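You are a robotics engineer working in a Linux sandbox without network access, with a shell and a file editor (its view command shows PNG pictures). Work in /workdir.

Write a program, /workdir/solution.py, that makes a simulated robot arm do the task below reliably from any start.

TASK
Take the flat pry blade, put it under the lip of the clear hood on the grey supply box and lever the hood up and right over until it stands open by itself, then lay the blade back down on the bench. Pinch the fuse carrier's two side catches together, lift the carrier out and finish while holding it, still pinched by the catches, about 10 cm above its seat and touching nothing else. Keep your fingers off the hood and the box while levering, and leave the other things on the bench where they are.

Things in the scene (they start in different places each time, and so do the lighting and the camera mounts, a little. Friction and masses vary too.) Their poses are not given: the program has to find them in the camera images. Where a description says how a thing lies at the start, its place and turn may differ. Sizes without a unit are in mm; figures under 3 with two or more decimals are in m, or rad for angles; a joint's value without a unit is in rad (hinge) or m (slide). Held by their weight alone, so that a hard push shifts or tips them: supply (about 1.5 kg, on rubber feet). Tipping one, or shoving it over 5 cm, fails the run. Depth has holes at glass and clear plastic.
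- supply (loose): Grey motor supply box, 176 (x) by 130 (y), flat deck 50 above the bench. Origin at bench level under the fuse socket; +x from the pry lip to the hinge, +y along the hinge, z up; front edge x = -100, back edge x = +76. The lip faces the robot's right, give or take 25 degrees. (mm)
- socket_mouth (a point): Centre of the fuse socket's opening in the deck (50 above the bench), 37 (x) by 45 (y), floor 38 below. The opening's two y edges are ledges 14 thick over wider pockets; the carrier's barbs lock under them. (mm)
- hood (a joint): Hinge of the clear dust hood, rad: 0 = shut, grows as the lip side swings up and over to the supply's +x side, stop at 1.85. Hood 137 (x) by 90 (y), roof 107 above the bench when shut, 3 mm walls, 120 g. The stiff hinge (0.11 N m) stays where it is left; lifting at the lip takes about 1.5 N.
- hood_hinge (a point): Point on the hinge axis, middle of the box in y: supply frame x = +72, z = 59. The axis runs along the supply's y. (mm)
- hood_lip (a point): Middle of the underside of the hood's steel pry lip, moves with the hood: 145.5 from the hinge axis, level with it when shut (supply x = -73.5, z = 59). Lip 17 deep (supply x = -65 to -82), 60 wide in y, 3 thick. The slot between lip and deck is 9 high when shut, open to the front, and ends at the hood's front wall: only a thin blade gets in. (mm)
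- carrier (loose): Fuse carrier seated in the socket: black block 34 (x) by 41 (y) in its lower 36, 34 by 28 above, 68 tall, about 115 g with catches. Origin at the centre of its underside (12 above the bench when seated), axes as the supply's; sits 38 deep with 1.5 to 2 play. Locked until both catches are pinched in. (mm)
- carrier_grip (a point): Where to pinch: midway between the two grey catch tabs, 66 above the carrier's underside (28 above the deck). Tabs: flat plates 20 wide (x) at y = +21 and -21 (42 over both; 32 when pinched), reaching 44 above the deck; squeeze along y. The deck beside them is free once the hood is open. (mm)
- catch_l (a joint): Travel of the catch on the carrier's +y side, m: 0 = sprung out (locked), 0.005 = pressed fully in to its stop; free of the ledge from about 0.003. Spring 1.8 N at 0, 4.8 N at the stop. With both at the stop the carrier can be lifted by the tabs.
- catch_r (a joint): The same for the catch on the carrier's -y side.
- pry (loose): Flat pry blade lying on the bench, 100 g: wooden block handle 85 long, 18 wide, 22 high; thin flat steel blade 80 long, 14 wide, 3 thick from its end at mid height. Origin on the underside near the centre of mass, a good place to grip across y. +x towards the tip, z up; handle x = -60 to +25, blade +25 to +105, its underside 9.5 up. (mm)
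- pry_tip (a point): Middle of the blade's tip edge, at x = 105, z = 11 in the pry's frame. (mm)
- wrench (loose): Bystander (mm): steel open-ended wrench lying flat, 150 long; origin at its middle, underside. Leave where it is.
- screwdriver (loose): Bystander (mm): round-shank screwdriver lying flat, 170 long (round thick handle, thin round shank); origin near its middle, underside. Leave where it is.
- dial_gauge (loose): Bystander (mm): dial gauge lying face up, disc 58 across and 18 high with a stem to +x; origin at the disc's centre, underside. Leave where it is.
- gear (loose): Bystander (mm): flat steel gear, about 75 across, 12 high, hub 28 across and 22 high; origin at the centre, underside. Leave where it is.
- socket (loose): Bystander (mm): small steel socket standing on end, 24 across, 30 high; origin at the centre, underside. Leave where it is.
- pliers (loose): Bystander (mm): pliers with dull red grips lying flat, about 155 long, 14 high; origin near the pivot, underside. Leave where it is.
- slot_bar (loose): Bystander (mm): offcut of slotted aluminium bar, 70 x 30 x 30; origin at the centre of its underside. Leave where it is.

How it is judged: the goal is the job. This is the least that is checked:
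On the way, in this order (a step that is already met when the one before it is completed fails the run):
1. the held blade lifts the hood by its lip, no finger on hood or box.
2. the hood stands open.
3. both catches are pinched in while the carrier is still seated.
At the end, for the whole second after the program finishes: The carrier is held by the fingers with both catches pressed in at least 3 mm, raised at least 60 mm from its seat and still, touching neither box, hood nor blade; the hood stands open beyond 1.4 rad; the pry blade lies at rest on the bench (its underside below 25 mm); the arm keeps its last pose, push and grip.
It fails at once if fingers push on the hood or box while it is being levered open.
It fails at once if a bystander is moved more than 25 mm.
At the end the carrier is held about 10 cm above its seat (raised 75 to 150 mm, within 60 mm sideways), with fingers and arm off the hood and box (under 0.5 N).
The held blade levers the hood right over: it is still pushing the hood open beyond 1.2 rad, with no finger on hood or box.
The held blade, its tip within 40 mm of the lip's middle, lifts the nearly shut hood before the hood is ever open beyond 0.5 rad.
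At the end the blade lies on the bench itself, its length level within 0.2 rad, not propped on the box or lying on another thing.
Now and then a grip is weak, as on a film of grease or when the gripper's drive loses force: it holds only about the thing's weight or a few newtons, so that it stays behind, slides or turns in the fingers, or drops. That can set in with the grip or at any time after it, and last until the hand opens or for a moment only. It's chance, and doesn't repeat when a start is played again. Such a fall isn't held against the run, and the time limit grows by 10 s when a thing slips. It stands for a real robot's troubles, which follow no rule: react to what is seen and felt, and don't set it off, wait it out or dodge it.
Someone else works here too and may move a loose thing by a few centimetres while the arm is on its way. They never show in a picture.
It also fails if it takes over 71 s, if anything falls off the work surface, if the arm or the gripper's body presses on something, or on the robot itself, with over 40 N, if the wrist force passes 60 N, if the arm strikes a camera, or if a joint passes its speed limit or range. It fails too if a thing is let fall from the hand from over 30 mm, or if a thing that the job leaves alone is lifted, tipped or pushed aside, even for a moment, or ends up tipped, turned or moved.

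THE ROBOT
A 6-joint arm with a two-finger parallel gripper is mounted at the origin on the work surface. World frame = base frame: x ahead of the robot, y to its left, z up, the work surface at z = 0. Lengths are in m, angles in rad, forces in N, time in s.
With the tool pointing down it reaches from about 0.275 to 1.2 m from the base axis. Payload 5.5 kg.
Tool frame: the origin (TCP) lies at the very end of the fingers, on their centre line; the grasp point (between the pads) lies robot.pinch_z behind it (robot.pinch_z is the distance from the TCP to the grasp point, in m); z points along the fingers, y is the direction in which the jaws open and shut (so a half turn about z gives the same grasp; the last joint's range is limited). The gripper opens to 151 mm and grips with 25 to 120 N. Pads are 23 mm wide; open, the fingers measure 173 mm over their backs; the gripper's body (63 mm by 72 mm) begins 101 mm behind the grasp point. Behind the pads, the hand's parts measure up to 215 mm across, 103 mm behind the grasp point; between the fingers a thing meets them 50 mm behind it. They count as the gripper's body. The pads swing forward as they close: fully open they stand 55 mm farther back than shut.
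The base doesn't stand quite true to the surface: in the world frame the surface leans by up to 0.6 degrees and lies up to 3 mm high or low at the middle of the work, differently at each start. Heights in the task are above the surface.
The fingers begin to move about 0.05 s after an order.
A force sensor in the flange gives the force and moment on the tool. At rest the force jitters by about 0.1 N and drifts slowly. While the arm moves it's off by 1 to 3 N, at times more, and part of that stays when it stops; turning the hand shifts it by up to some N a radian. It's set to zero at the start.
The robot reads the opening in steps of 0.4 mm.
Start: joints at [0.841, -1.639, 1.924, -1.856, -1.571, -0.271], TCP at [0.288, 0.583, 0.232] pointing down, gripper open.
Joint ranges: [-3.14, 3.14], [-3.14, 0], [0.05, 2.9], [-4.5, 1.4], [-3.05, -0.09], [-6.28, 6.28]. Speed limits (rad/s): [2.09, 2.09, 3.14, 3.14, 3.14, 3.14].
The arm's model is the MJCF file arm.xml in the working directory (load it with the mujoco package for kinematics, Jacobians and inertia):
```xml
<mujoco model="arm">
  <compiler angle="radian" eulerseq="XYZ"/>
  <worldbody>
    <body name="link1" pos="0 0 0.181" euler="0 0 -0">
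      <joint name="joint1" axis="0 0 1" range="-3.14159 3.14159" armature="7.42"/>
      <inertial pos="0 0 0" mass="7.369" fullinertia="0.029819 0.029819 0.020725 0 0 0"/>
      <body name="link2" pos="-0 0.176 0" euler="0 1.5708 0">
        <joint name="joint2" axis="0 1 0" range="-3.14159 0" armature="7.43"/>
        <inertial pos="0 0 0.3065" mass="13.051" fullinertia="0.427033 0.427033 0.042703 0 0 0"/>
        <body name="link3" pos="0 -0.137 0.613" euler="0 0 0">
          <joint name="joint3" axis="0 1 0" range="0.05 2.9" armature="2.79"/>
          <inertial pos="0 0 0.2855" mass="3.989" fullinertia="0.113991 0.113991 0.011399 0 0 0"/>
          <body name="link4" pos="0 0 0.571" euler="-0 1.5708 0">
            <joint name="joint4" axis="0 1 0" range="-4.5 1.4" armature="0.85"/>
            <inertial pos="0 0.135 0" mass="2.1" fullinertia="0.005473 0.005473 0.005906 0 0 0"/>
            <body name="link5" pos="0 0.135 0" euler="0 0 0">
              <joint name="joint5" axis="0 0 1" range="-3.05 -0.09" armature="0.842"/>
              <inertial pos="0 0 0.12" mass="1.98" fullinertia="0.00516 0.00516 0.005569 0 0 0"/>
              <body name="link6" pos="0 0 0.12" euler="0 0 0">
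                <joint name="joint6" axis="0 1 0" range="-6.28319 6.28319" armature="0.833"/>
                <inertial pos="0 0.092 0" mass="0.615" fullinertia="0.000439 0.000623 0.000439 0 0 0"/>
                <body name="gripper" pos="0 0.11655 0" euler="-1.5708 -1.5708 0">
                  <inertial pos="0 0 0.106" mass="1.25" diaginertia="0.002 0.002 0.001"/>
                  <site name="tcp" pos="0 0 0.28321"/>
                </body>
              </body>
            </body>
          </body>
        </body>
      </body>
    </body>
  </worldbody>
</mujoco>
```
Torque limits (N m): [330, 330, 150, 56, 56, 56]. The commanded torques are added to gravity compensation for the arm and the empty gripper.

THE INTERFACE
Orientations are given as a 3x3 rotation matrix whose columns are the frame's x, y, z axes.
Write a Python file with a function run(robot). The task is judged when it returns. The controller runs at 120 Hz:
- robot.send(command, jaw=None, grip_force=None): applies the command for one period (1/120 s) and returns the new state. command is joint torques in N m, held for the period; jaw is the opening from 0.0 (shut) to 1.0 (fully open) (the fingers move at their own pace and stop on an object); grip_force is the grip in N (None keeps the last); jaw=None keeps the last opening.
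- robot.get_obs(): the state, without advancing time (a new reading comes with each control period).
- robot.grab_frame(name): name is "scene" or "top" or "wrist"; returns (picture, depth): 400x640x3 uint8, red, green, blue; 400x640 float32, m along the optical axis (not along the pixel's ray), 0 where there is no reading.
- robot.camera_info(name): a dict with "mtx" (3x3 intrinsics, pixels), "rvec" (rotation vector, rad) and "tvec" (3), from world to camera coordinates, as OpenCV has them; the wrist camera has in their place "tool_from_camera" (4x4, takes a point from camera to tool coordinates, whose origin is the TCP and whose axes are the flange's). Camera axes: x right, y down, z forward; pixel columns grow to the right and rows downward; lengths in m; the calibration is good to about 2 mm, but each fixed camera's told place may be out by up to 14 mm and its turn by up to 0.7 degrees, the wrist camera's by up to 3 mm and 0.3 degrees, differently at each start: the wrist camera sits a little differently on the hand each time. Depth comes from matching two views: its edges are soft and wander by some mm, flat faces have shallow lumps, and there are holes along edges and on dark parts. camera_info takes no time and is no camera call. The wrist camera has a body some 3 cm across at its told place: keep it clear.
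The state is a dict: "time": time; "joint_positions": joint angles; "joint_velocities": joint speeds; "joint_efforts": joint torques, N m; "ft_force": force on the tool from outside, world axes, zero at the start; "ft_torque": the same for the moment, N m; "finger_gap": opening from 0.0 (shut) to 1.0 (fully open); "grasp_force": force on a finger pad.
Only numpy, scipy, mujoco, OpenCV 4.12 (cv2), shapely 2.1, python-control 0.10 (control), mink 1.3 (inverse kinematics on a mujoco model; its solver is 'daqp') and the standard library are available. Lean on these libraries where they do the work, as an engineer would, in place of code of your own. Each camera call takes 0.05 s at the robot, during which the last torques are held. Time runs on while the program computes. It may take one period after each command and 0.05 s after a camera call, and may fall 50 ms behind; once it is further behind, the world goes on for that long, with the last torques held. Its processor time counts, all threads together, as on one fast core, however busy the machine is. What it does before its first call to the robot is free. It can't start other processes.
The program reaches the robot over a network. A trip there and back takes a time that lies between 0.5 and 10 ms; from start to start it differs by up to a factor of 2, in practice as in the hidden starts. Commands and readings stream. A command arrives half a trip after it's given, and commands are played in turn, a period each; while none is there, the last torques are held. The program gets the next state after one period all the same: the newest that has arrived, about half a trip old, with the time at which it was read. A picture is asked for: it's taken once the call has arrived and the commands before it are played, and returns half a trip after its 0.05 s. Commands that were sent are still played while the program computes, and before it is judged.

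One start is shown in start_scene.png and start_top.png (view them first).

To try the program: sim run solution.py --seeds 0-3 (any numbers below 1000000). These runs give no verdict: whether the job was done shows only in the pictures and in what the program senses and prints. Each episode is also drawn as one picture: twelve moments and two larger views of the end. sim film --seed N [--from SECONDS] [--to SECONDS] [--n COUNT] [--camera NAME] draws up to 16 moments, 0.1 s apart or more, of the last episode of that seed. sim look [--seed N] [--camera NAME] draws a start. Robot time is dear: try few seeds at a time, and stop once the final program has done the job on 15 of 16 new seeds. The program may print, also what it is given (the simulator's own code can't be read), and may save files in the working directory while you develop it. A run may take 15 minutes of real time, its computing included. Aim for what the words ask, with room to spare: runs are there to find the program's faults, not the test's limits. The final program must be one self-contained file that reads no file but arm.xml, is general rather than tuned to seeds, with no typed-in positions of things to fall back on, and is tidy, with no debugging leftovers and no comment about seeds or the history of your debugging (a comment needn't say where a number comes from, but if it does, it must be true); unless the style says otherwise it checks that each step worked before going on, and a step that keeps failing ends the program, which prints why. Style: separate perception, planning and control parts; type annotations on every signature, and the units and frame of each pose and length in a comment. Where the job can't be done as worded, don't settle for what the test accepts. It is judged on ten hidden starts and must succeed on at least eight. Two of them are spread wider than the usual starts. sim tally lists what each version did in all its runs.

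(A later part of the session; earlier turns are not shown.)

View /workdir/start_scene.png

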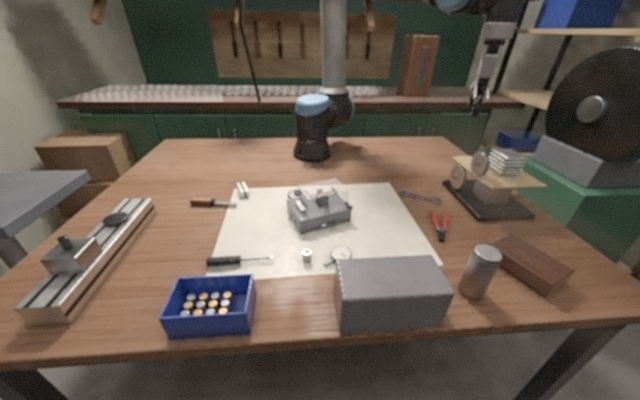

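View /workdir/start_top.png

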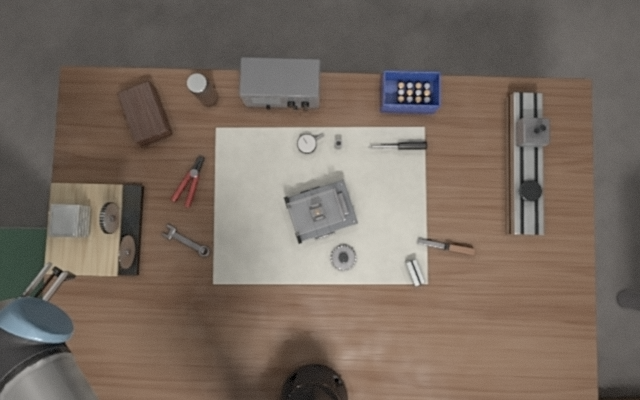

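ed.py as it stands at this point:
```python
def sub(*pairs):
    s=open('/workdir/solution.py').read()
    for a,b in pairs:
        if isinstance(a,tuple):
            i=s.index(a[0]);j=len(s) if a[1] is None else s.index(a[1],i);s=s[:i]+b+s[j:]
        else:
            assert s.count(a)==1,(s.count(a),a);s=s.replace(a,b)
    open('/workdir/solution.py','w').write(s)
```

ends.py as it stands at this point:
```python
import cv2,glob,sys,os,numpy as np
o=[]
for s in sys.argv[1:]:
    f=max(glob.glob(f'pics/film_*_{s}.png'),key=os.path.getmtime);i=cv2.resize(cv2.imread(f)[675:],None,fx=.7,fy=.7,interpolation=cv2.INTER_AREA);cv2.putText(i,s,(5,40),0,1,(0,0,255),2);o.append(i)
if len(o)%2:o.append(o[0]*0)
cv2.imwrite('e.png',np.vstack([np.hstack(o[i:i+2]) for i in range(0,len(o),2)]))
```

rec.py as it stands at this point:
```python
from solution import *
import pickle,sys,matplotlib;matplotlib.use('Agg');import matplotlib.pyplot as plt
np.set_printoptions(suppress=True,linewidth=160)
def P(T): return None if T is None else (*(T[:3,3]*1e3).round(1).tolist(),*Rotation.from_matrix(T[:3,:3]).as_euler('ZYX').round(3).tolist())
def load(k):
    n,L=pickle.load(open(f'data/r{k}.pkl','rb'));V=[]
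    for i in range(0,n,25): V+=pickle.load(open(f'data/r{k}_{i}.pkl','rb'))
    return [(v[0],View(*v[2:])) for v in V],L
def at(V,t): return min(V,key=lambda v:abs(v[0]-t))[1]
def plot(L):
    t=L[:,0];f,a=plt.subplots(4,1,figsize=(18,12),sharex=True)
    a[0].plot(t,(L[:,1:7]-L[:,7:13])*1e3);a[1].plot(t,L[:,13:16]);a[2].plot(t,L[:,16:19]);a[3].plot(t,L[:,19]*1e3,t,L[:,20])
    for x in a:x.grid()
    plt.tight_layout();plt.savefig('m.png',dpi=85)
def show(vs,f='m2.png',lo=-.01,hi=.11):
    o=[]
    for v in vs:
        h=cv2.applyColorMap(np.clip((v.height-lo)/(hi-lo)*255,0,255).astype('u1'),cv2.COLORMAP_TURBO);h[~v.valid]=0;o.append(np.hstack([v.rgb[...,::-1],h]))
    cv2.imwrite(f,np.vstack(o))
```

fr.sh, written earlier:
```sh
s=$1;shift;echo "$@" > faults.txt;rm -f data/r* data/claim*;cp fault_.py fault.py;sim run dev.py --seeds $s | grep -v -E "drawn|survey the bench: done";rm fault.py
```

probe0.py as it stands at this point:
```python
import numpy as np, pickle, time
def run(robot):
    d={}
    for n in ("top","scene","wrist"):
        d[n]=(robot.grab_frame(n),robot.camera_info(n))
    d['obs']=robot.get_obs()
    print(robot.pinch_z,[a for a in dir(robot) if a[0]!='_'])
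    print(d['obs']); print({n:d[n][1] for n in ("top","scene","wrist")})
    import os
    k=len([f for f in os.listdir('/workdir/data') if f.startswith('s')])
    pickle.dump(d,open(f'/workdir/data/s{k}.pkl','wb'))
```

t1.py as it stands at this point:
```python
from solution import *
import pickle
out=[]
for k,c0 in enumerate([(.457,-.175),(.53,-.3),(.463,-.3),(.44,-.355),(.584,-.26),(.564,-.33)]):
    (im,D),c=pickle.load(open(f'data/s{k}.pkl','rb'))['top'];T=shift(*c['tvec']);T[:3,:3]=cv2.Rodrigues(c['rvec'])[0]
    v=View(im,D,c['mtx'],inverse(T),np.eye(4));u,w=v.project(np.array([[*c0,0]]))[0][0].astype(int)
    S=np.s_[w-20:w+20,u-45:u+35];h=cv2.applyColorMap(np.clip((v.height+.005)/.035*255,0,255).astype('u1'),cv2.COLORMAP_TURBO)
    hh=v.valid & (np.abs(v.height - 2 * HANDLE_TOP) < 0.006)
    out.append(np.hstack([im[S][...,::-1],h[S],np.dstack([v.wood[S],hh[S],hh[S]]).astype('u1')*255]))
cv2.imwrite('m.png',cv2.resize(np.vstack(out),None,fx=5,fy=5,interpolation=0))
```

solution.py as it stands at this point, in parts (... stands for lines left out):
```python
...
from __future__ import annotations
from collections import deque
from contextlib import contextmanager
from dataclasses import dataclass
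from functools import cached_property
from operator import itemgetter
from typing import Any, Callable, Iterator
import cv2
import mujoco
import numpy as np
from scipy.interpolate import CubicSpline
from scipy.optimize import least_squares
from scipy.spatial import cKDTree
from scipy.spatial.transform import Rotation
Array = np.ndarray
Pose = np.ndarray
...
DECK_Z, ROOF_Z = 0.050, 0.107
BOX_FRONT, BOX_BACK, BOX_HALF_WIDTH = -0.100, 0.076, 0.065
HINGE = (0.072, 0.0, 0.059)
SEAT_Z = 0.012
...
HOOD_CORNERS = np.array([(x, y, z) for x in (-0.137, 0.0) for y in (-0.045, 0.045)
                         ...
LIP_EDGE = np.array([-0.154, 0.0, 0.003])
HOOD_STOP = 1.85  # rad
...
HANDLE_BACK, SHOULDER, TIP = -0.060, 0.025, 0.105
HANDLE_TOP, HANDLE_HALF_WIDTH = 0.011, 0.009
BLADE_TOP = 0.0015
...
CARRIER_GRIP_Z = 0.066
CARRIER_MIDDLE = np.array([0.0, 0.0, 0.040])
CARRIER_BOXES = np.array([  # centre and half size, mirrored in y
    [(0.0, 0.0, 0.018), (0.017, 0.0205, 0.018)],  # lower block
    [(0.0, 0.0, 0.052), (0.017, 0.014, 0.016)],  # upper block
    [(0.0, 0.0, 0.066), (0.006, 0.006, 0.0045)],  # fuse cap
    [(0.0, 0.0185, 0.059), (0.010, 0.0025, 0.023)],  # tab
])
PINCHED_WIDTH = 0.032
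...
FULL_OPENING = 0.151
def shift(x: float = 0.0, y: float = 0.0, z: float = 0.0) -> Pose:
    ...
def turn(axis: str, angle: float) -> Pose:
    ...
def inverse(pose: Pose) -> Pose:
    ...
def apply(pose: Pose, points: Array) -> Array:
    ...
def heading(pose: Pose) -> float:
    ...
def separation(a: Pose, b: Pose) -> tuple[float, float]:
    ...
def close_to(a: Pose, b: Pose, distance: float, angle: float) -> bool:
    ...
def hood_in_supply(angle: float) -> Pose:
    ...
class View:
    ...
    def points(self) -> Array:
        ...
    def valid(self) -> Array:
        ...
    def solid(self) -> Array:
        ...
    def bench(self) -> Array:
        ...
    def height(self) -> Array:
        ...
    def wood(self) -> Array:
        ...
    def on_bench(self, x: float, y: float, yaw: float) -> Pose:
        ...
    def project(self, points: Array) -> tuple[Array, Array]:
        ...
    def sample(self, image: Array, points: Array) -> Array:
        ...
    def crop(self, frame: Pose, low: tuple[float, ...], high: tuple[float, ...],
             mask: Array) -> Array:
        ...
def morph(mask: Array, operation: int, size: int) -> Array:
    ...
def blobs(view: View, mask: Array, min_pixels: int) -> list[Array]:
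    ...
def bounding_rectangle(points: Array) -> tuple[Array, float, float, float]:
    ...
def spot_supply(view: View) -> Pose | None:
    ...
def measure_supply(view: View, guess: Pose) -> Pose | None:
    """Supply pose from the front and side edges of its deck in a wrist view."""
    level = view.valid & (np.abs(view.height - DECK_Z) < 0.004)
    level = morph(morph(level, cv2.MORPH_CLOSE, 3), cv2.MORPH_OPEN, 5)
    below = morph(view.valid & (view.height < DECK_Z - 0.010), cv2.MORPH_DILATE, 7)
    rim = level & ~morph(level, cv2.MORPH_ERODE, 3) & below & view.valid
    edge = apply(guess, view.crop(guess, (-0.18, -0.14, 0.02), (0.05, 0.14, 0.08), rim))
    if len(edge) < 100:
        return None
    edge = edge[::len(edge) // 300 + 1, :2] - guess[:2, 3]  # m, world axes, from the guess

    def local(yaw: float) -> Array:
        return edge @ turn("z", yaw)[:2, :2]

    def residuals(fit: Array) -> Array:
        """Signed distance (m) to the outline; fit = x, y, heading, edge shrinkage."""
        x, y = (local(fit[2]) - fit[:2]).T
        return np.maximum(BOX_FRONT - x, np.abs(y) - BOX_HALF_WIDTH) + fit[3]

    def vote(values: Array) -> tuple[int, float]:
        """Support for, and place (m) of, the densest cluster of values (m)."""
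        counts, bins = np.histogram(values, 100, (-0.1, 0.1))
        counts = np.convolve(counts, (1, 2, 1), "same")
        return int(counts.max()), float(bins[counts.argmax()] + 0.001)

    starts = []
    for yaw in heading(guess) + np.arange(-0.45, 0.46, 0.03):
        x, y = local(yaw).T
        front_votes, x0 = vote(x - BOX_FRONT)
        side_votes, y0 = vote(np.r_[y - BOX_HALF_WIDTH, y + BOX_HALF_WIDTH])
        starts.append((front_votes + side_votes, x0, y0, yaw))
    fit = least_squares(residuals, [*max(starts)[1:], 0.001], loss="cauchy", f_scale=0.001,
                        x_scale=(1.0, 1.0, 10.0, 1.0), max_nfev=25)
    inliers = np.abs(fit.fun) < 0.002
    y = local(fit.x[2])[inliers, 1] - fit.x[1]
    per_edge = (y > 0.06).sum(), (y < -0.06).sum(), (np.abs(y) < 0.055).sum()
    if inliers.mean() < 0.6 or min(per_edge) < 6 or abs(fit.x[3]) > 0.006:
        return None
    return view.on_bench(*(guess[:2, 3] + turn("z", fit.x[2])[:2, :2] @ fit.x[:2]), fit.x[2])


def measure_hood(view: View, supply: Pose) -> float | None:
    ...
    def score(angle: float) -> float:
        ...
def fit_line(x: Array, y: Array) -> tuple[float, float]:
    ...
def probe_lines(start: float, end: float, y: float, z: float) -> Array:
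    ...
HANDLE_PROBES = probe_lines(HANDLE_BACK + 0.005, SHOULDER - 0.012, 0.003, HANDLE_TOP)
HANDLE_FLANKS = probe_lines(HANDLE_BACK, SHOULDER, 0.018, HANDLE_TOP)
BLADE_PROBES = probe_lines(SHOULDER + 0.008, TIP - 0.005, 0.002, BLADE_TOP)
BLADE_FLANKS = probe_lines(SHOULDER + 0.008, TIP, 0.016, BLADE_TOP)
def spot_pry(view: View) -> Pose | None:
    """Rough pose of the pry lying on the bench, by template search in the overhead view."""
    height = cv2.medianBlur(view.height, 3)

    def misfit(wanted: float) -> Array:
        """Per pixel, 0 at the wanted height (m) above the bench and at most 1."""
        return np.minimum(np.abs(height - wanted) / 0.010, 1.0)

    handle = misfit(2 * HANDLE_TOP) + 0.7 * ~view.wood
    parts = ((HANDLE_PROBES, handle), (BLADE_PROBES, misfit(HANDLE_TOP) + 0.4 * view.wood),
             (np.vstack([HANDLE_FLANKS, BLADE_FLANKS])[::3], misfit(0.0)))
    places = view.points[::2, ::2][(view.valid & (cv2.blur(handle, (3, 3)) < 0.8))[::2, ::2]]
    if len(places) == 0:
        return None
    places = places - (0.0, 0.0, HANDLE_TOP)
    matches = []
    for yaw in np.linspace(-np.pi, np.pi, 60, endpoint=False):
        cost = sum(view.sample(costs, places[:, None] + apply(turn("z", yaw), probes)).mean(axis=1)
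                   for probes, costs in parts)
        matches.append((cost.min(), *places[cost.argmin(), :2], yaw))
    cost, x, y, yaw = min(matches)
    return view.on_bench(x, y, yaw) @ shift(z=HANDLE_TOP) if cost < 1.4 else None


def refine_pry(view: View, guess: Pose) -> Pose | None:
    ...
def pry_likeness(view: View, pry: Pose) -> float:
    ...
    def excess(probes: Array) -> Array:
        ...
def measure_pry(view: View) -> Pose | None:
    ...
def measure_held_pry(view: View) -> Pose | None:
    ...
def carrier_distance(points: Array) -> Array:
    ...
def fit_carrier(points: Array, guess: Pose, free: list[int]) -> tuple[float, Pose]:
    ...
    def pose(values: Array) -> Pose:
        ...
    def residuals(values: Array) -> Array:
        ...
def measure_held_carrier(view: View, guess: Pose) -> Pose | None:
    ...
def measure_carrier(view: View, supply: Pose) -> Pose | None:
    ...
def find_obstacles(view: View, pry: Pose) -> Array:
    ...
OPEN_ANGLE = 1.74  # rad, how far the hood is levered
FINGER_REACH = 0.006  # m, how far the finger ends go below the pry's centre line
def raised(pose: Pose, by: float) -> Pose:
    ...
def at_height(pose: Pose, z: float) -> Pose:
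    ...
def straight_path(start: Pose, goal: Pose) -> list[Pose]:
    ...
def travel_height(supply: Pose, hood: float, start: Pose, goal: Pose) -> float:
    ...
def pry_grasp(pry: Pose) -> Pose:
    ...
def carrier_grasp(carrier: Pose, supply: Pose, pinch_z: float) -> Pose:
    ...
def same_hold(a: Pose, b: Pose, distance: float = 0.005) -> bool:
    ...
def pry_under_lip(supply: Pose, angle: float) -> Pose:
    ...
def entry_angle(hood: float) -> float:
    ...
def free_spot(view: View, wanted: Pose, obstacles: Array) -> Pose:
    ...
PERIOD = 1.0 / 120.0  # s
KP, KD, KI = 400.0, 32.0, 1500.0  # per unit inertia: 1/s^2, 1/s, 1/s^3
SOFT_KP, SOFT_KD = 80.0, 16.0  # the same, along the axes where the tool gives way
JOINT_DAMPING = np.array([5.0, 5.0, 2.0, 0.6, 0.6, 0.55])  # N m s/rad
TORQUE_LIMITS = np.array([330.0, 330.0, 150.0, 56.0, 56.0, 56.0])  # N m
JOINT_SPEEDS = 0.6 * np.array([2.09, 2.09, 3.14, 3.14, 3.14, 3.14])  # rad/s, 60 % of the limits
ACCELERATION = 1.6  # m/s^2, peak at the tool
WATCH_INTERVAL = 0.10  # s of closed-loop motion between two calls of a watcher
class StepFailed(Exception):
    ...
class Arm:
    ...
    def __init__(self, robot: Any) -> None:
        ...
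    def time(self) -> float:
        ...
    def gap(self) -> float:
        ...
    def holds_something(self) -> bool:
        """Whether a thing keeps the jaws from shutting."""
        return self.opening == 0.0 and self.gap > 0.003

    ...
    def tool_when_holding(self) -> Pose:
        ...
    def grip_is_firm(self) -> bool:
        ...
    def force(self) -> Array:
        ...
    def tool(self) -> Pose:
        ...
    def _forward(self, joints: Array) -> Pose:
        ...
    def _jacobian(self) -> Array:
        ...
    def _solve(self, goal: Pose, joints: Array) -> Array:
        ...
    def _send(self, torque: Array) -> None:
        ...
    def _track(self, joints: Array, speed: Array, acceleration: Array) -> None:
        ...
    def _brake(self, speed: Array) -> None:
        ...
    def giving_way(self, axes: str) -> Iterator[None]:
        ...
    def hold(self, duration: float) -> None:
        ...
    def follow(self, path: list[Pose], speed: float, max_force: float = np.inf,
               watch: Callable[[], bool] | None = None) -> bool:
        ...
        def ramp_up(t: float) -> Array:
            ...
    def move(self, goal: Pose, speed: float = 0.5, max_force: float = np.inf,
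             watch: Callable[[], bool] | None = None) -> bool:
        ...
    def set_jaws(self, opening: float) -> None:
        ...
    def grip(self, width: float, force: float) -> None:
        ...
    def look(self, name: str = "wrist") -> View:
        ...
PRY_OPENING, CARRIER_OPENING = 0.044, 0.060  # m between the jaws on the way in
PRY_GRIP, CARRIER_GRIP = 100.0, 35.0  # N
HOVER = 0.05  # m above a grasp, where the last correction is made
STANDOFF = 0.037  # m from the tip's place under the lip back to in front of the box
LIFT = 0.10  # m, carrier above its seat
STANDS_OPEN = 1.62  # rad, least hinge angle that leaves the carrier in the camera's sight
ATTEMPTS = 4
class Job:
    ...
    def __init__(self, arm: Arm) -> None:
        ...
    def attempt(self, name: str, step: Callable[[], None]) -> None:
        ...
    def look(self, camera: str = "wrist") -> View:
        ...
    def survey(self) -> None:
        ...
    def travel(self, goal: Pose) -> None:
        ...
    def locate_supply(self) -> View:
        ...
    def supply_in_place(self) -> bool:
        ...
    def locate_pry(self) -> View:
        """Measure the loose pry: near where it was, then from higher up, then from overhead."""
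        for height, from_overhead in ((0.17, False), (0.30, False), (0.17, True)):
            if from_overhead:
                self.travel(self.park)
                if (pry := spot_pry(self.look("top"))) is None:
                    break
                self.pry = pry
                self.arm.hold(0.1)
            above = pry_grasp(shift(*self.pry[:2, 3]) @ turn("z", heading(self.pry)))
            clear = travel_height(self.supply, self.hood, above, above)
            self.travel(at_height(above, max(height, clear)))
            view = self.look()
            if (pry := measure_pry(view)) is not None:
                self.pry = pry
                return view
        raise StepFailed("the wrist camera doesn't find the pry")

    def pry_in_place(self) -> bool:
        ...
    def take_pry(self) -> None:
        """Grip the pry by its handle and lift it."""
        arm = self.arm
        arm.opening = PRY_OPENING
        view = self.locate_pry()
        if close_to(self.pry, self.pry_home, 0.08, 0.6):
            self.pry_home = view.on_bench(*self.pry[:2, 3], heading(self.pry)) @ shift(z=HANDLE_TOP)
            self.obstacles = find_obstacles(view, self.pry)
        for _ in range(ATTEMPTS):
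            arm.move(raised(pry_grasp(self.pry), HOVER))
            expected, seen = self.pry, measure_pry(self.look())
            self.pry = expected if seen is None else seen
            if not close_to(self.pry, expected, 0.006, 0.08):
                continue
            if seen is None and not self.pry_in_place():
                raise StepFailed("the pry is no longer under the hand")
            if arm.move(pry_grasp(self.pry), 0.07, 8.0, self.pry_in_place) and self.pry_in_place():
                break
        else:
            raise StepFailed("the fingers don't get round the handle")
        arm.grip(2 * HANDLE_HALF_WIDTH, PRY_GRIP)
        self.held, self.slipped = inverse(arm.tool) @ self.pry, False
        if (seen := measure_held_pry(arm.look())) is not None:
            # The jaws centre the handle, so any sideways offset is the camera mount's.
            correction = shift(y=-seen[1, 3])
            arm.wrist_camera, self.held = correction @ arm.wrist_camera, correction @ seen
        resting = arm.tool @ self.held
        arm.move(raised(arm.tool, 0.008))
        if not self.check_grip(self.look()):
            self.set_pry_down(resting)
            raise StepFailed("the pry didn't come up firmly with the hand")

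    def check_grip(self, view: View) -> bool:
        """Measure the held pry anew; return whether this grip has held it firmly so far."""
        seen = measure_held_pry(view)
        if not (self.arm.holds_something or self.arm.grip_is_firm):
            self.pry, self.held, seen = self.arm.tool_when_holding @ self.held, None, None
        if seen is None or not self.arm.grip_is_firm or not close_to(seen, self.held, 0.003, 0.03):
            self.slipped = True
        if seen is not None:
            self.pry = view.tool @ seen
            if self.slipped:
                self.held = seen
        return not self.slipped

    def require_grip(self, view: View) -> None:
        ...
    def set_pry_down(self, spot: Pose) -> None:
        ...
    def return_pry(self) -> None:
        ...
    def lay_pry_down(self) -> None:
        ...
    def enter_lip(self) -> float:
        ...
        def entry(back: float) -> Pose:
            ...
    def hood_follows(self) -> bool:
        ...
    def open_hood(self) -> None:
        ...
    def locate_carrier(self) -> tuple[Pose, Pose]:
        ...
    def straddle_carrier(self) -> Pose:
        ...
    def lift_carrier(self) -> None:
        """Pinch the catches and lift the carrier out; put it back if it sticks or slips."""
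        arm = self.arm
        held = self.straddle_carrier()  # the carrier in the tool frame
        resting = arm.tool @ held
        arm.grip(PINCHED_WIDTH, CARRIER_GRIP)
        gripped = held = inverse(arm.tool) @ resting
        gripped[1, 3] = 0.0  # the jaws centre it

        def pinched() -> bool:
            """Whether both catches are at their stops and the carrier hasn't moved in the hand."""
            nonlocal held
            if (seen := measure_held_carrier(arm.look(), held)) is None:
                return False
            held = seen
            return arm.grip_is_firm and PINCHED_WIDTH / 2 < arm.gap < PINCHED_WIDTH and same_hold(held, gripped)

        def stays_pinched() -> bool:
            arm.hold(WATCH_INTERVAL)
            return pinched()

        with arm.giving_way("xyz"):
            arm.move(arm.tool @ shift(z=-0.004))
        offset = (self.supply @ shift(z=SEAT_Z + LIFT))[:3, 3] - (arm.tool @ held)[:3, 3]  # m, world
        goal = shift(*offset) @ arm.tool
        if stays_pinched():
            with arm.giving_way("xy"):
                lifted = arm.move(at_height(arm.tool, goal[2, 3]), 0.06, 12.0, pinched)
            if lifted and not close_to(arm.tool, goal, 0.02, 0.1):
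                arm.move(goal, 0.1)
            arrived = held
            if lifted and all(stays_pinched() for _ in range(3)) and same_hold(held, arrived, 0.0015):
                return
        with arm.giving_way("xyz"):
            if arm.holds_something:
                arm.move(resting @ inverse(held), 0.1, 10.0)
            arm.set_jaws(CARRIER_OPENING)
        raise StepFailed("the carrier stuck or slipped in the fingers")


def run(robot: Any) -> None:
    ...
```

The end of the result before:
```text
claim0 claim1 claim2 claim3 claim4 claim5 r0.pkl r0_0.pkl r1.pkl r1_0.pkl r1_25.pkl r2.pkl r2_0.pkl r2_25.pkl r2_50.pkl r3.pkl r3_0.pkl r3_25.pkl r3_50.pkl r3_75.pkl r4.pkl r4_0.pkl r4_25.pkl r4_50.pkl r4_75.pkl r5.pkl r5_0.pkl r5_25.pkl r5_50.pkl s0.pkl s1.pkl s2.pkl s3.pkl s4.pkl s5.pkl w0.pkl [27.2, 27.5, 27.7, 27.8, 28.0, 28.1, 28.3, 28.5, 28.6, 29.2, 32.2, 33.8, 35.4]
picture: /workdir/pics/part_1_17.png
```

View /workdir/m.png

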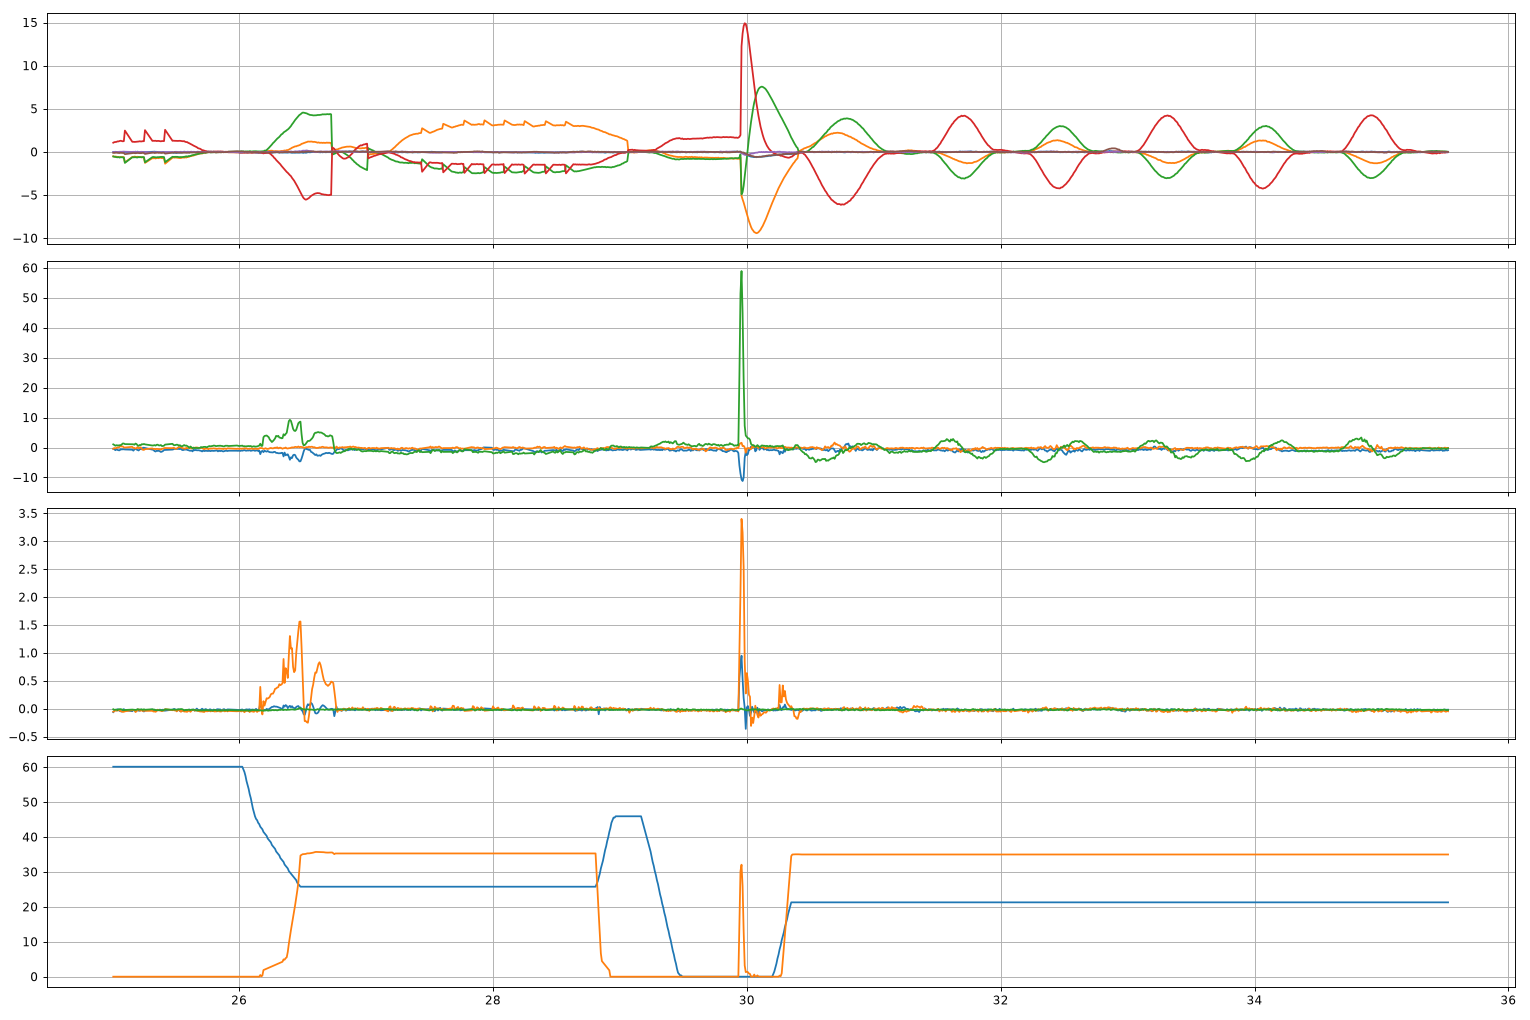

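```bash
cd /workdir; python - <<'E'
from ed import sub
sub(
('''        """Whether a thing keeps the jaws from shutting."""
        return self.opening == 0.0 and self.gap > 0.003''','''        """Whether the pads press on a thing, however weakly."""
        return self.state["grasp_force"] > 0.2 and self.gap > 0.003'''),
('if not (self.arm.holds_something or self.arm.grip_is_firm):','if not self.arm.holds_something:'),
('''            if arm.holds_something:
                arm.move(resting @ inverse(held), 0.1, 10.0)
''','''            if arm.holds_something:
                arm.move(resting @ inverse(held), 0.07, 8.0, lambda: arm.holds_something)
            if not arm.holds_something:
                arm.move(raised(arm.tool, 0.02))  # shut fingers may stand between the tabs
'''),
('''            raise StepFailed("the pry didn't come up firmly with the hand")
''','''            raise StepFailed("the pry didn't come up firmly with the hand")
        arm.move(at_height(arm.tool, travel_height(self.supply, self.hood, arm.tool, arm.tool)), 0.15)
        self.require_grip(self.look())
'''),
('''        for height, from_overhead in ((0.17, False), (0.30, False), (0.17, True)):
''','''        # The tool's height and how far it stands back along the pry, m.
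        for height, back, from_overhead in ((0.17, 0.0, False), (0.25, 0.12, False), (0.17, 0.0, True)):
'''),
('''turn("z", heading(self.pry)))
''','''turn("z", heading(self.pry)) @ shift(x=-back))
'''),
('''            arm.move(raised(pry_grasp(self.pry), HOVER))
''','''            arm.move(raised(pry_grasp(self.pry), HOVER), 0.3)
'''),
)
E
bash fr.sh 18-21 carrier:drop:0.09 carrier:drop:0.03 carrier:drop:0.06 lever:drop:1.45; python ends.py 18 19 20 21
```

View /workdir/e.png

```text
seed 18: ran (49.58 s, 0.96 s of it while the program computed)
  peaks (forces smoothed over 0.04 s; joint_speed as a share of its limit): {'wrist_N': 8.07, 'joint_speed': 0.6}; upsets: ['pry was moved 35 mm at 2.6 s']
  printed:
    FAULT carrier:drop:0.09
     17.1 s  open the hood: done
     22.0 s  lay the pry down: done
    fault at 29.6167
     31.0 s  lift the carrier: the carrier stuck or slipped in the fingers
     36.4 s  lift the carrier: the carrier stuck or slipped in the fingers
     48.1 s  lift the carrier: done
    rec 3
seed 19: ran (43.48 s, 0.19 s of it while the program computed)
  peaks (forces smoothed over 0.04 s; joint_speed as a share of its limit): {'wrist_N': 9.79, 'joint_speed': 0.6}
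  printed:
    FAULT lever:drop:1.45
    fault at 16.05
     17.0 s  open the hood: the pry slipped with the hood at 1.58 rad
     28.7 s  open the hood: done
     33.5 s  lay the pry down: done
     42.0 s  lift the carrier: done
    rec 2
seed 20: ran (37.86 s, 0.43 s of it while the program computed)
  peaks (forces smoothed over 0.04 s; joint_speed as a share of its limit): {'wrist_N': 9.32, 'joint_speed': 0.61}; upsets: ['pry was moved 26 mm at 2.1 s']
  printed:
    FAULT carrier:drop:0.03
     17.0 s  open the hood: done
     21.8 s  lay the pry down: done
    fault at 28.4083
     29.4 s  lift the carrier: the carrier stuck or slipped in the fingers
     36.3 s  lift the carrier: done
    rec 0
seed 21: ran (37.35 s, 0.41 s of it while the program computed)
  peaks (forces smoothed over 0.04 s; joint_speed as a share of its limit): {'wrist_N': 7.98, 'joint_speed': 0.52}
  printed:
    FAULT carrier:drop:0.06
     16.8 s  open the hood: done
     21.3 s  lay the pry down: done
    fault at 28.15
     29.1 s  lift the carrier: the carrier stuck or slipped in the fingers
     35.9 s  lift the carrier: done
    rec 1
4 run
```

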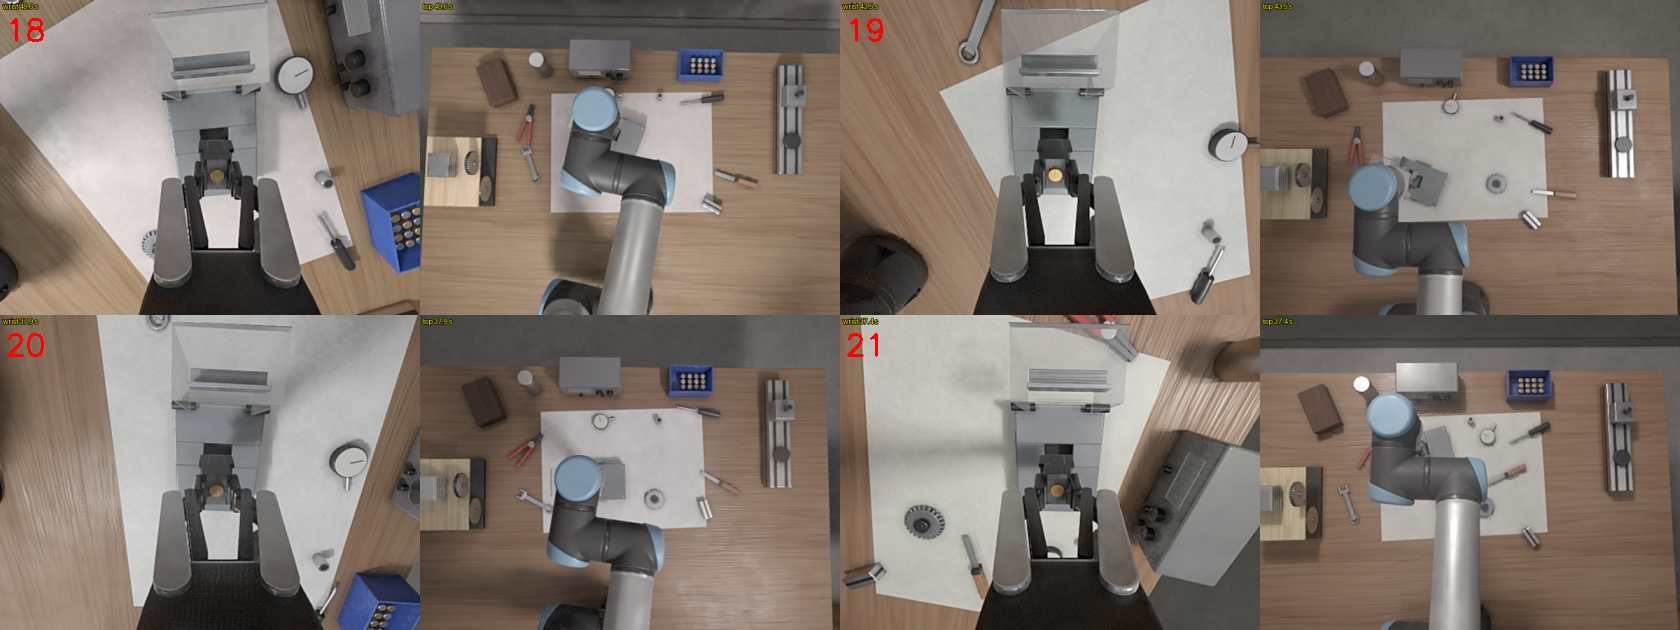

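```bash
cd /workdir; python -c "
from rec import *
V,L=load(3);s=spot_supply(V[0][1]);g=inverse(carrier_grasp(np.eye(4),np.eye(4),.018))
for t,v in V:
  if 31<t<46.5:
    m=measure_supply(v,s);s=s if m is None else m;l=L[np.searchsorted(L[:,0],t)-1];c=measure_carrier(v,s) if l[19]>.05 else None;h=measure_held_carrier(v,g)
    print(round(t,1),P(inverse(s)@v.tool),'C',c is not None and P(inverse(s)@c),'H',h is not None and P(h@shift(z=.066)),l[19:].round(3))
"
cat > probe2.py <<'E'
import pickle
def run(robot):
    d={'top':(robot.grab_frame('top'),robot.camera_info('top'))};k=0
    while True:
        try: f=open(f'/workdir/data/s{k}.pkl','xb');break
        except FileExistsError: k+=1
    pickle.dump(d,f);f.close()
E
sim run probe2.py --seeds 100-123 | tail -1; cat > t5.py <<'E'
from rec import *
import solution,inspect
src=inspect.getsource(spot_pry).replace("    return view.on_bench","    print('cost %.2f other %.2f'%(cost,min(m[0] for m in matches if np.hypot(m[1]-x,m[2]-y)>.08 or np.cos(m[3]-yaw)<.5)),len(places),end=' ')\n    return view.on_bench");exec(src)
o=[]
for k in range(30):
    (im,D),c=pickle.load(open(f'data/s{k}.pkl','rb'))['top'];T=shift(*c['tvec']);T[:3,:3]=cv2.Rodrigues(c['rvec'])[0]
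    v=View(im,D,c['mtx'],inverse(T),np.eye(4));s=spot_supply(v);p=spot_pry(v)
    hsv=cv2.cvtColor(cv2.blur(im,(3,3)),cv2.COLOR_RGB2HSV)
    print(k,s is not None and P(s)[:4],p is not None and (P(p)[:4],[int(np.median(v.sample(hsv[...,i],apply(p,HANDLE_PROBES)))) for i in range(3)]))
    im=im[...,::-1].copy()
    for T,pts in((s,[(.076,.065,.05),(-.1,.065,.05),(-.1,-.065,.05),(.076,-.065,.05)]),(p,[(0,.02,0),(0,0,0),(.105,0,0.)])):
        if T is not None: cv2.polylines(im,[v.project(apply(T,np.array(pts)))[0].astype('i4')],0,(0,255,0))
    o.append(im[100:310,180:520])
cv2.imwrite('m.png',np.vstack([np.hstack(o[i:i+5]) for i in range(0,30,5)]))
E
python t5.py
```

View /workdir/m.png

```text
32.5 (1.4, 0.0, 170.2, -0.001, 0.0, -3.141) C (1.2, -4.6, 36.4, -0.0, -0.015, -0.066) H False [0.06 0.  ]
33.2 (-1.0, 1.5, 134.1, 0.003, 0.0, 3.076) C (0.3, -3.1, 36.4, -0.08, -0.02, -0.006) H False [0.06 0.  ]
33.7 (-0.6, 0.8, 123.6, -0.024, -0.0, 3.088) C (-0.6, -0.3, 36.5, -0.043, 0.004, 0.002) H False [0.06 0.  ]
33.9 (-0.3, -0.4, 111.9, -0.038, -0.001, 3.102) C (-0.3, -2.9, 35.5, -0.036, -0.0, 0.008) H False [0.06 0.  ]
34.0 (-0.4, -1.7, 100.3, -0.056, -0.001, 3.116) C False H (0.0, 0.0, -2.1, 0.0, -0.019, 3.142) [0.06 0.  ]
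34.5 (-0.5, -2.6, 84.2, -0.084, -0.0, 3.136) C False H (0.9, 0.0, -18.3, 0.0, -0.012, 3.142) [0.06 0.  ]
35.7 (-0.3, -0.3, 86.5, -0.085, -0.0, 3.136) C False H (0.4, 0.0, -13.6, 0.0, -0.007, 3.142) [ 0.025 35.863]
38.2 (0.9, 0.2, 170.2, -0.016, -0.0, 3.141) C (0.1, -6.6, 36.9, -1.475, -0.08, -0.028) H False [0.06 0.  ]
39.9 (-0.9, -2.3, 134.6, -1.462, -0.002, 3.12) C (0.3, -2.0, 36.4, -0.011, 0.0, -0.028) H False [0.06 0.  ]
42.8 (2.5, 1.1, 170.1, 0.017, 0.0, -3.139) C (0.8, 1.6, 36.4, -0.011, -0.008, 0.034) H False [0.06 0.  ]
43.6 (-1.0, -1.8, 134.2, -0.01, -0.0, -3.108) C (-0.1, -3.6, 36.4, -0.072, -0.013, -0.021) H False [0.06 0.  ]
44.1 (-0.4, -1.9, 123.7, -0.024, 0.0, -3.119) C (0.1, -1.7, 36.4, -0.03, -0.002, -0.014) H False [0.06 0.  ]
44.3 (-0.1, -2.3, 112.6, -0.048, 0.0, -3.132) C (0.4, -0.3, 35.8, -0.071, 0.003, -0.021) H False [0.06 0.  ]
44.4 (-0.3, -2.1, 101.5, -0.072, 0.001, 3.139) C False H (0.1, 0.0, -33.6, 0.0, 0.003, 3.142) [0.06 0.  ]
44.9 (-0.7, -2.7, 84.3, -0.078, 0.0, 3.12) C False H (0.5, 0.0, -18.3, 0.0, -0.002, 3.142) [0.06 0.  ]
46.1 (-0.5, 0.5, 86.3, -0.085, 0.0, 3.12) C False H (0.6, 0.0, -15.6, 0.0, -0.017, 3.142) [ 0.026 35.524]
46.5 (-0.5, 1.0, 95.2, -0.098, 0.0, 3.121) C False H (0.5, 0.0, -15.8, 0.0, -0.009, 3.142) [ 0.026 35.387]
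24 run
cost 0.77 other 1.30 450 0 (518.8, 152.1, 5.4, 1.168) ((456.5, -177.4, 14.1, 1.361), [11, 81, 123])
cost 0.78 other 1.35 417 1 (578.9, -0.5, 2.1, 1.645) ((539.0, -337.5, 14.5, 1.361), [12, 83, 127])
cost 0.72 other 1.28 423 2 (621.6, 70.4, -3.0, 1.91) ((456.7, -237.5, 6.9, 1.78), [10, 79, 136])
cost 0.92 other 1.49 392 3 (544.6, 161.0, 8.4, 1.232) ((430.1, -383.2, 13.4, 1.152), [12, 95, 116])
cost 0.73 other 1.45 446 4 (560.2, 51.0, -14.9, 1.183) ((588.6, -202.8, -4.0, 1.571), [11, 59, 134])
cost 0.67 other 1.57 457 5 (566.6, 221.4, -8.9, 1.395) ((570.2, -280.3, -2.5, 1.571), [11, 82, 110])
cost 0.65 other 1.38 429 6 (587.8, 131.9, -7.6, 1.613) ((626.8, -291.9, 7.7, 2.094), [11, 78, 141])
cost 0.74 other 1.44 554 7 (492.6, 112.6, 1.5, 1.407) ((581.6, -271.5, 8.7, 1.571), [11, 76, 142])
cost 0.87 other 1.55 584 8 (537.5, 195.1, -7.1, 1.85) ((486.5, -383.1, -3.0, 1.78), [11, 92, 104])
cost 0.69 other 1.53 624 9 (498.6, 86.6, -0.7, 1.201) ((582.4, -321.1, 12.2, 1.466), [12, 71, 127])
cost 0.62 other 1.72 468 10 (634.5, 171.3, -7.1, 1.257) ((539.0, -348.3, 2.2, 1.466), [10, 80, 154])
cost 0.78 other 1.57 339 11 (663.7, 37.4, -3.0, 1.543) ((613.2, -277.7, 5.4, 1.78), [11, 86, 127])
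cost 0.64 other 1.25 342 12 (639.1, -30.6, 1.6, 1.526) ((400.1, -359.4, 8.3, 1.047), [12, 90, 123])
cost 0.85 other 1.70 415 13 (509.1, 162.3, -15.9, 1.744) ((435.0, -284.3, 1.4, 1.152), [10, 81, 142])
cost 0.69 other 1.78 425 14 (641.8, 154.4, 3.6, 1.436) ((456.5, -327.5, 24.2, 1.571), [10, 80, 133])
cost 0.99 other 1.63 351 15 (692.1, 68.8, 5.6, 1.437) ((639.3, -182.7, 16.6, 1.571), [11, 56, 125])
cost 0.62 other 1.61 464 16 (618.0, 4.8, -1.1, 1.706) ((444.7, -386.9, 13.9, 1.78), [11, 84, 137])
cost 0.74 other 1.53 399 17 (609.1, 195.5, -0.7, 1.569) ((584.0, -254.2, 10.9, 1.78), [10, 68, 131])
cost 0.69 other 1.70 501 18 (553.4, 123.9, -2.3, 1.212) ((530.1, -206.0, 8.1, 1.885), [11, 81, 126])
cost 0.65 other 1.65 450 19 (441.6, 103.6, 6.3, 1.628) ((490.7, -371.7, 14.9, 1.78), [12, 75, 163])
cost 0.72 other 1.58 382 20 (564.8, 136.7, -2.2, 1.724) ((518.3, -401.7, 15.2, 0.838), [11, 96, 98])
cost 0.66 other 1.35 565 21 (659.0, 179.6, -1.7, 1.808) ((584.8, -231.6, 12.7, 1.571), [12, 73, 134])
cost 0.92 other 1.31 569 22 (490.7, 73.1, -1.8, 1.903) ((531.3, -333.2, 7.0, 1.466), [10, 72, 154])
cost 0.75 other 1.70 437 23 (594.6, 173.1, 5.7, 1.44) ((526.8, -324.4, 11.8, 1.257), [11, 83, 133])
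cost 0.77 other 1.24 431 24 (559.6, 228.8, 7.3, 1.356) ((559.6, -148.7, 17.3, 1.885), [12, 84, 100])
cost 0.75 other 1.59 452 25 (592.8, 35.3, 3.8, 1.28) ((436.3, -234.4, 12.5, 1.571), [11, 68, 141])
cost 0.85 other 1.71 441 26 (622.3, 100.1, -7.0, 1.688) ((591.5, -350.3, 11.0, 1.78), [11, 83, 145])
cost 0.56 other 1.32 669 27 (626.2, -46.5, -2.8, 1.63) ((437.9, -398.5, 10.1, 1.466), [11, 96, 112])
cost 0.79 other 1.49 400 28 (598.5, 138.4, -1.7, 1.34) ((625.5, -194.6, 10.1, 1.571), [10, 57, 116])
cost 0.66 other 1.60 380 29 (527.2, -73.3, 5.2, 1.333) ((581.6, -254.0, 14.5, 1.152), [11, 79, 134])
```

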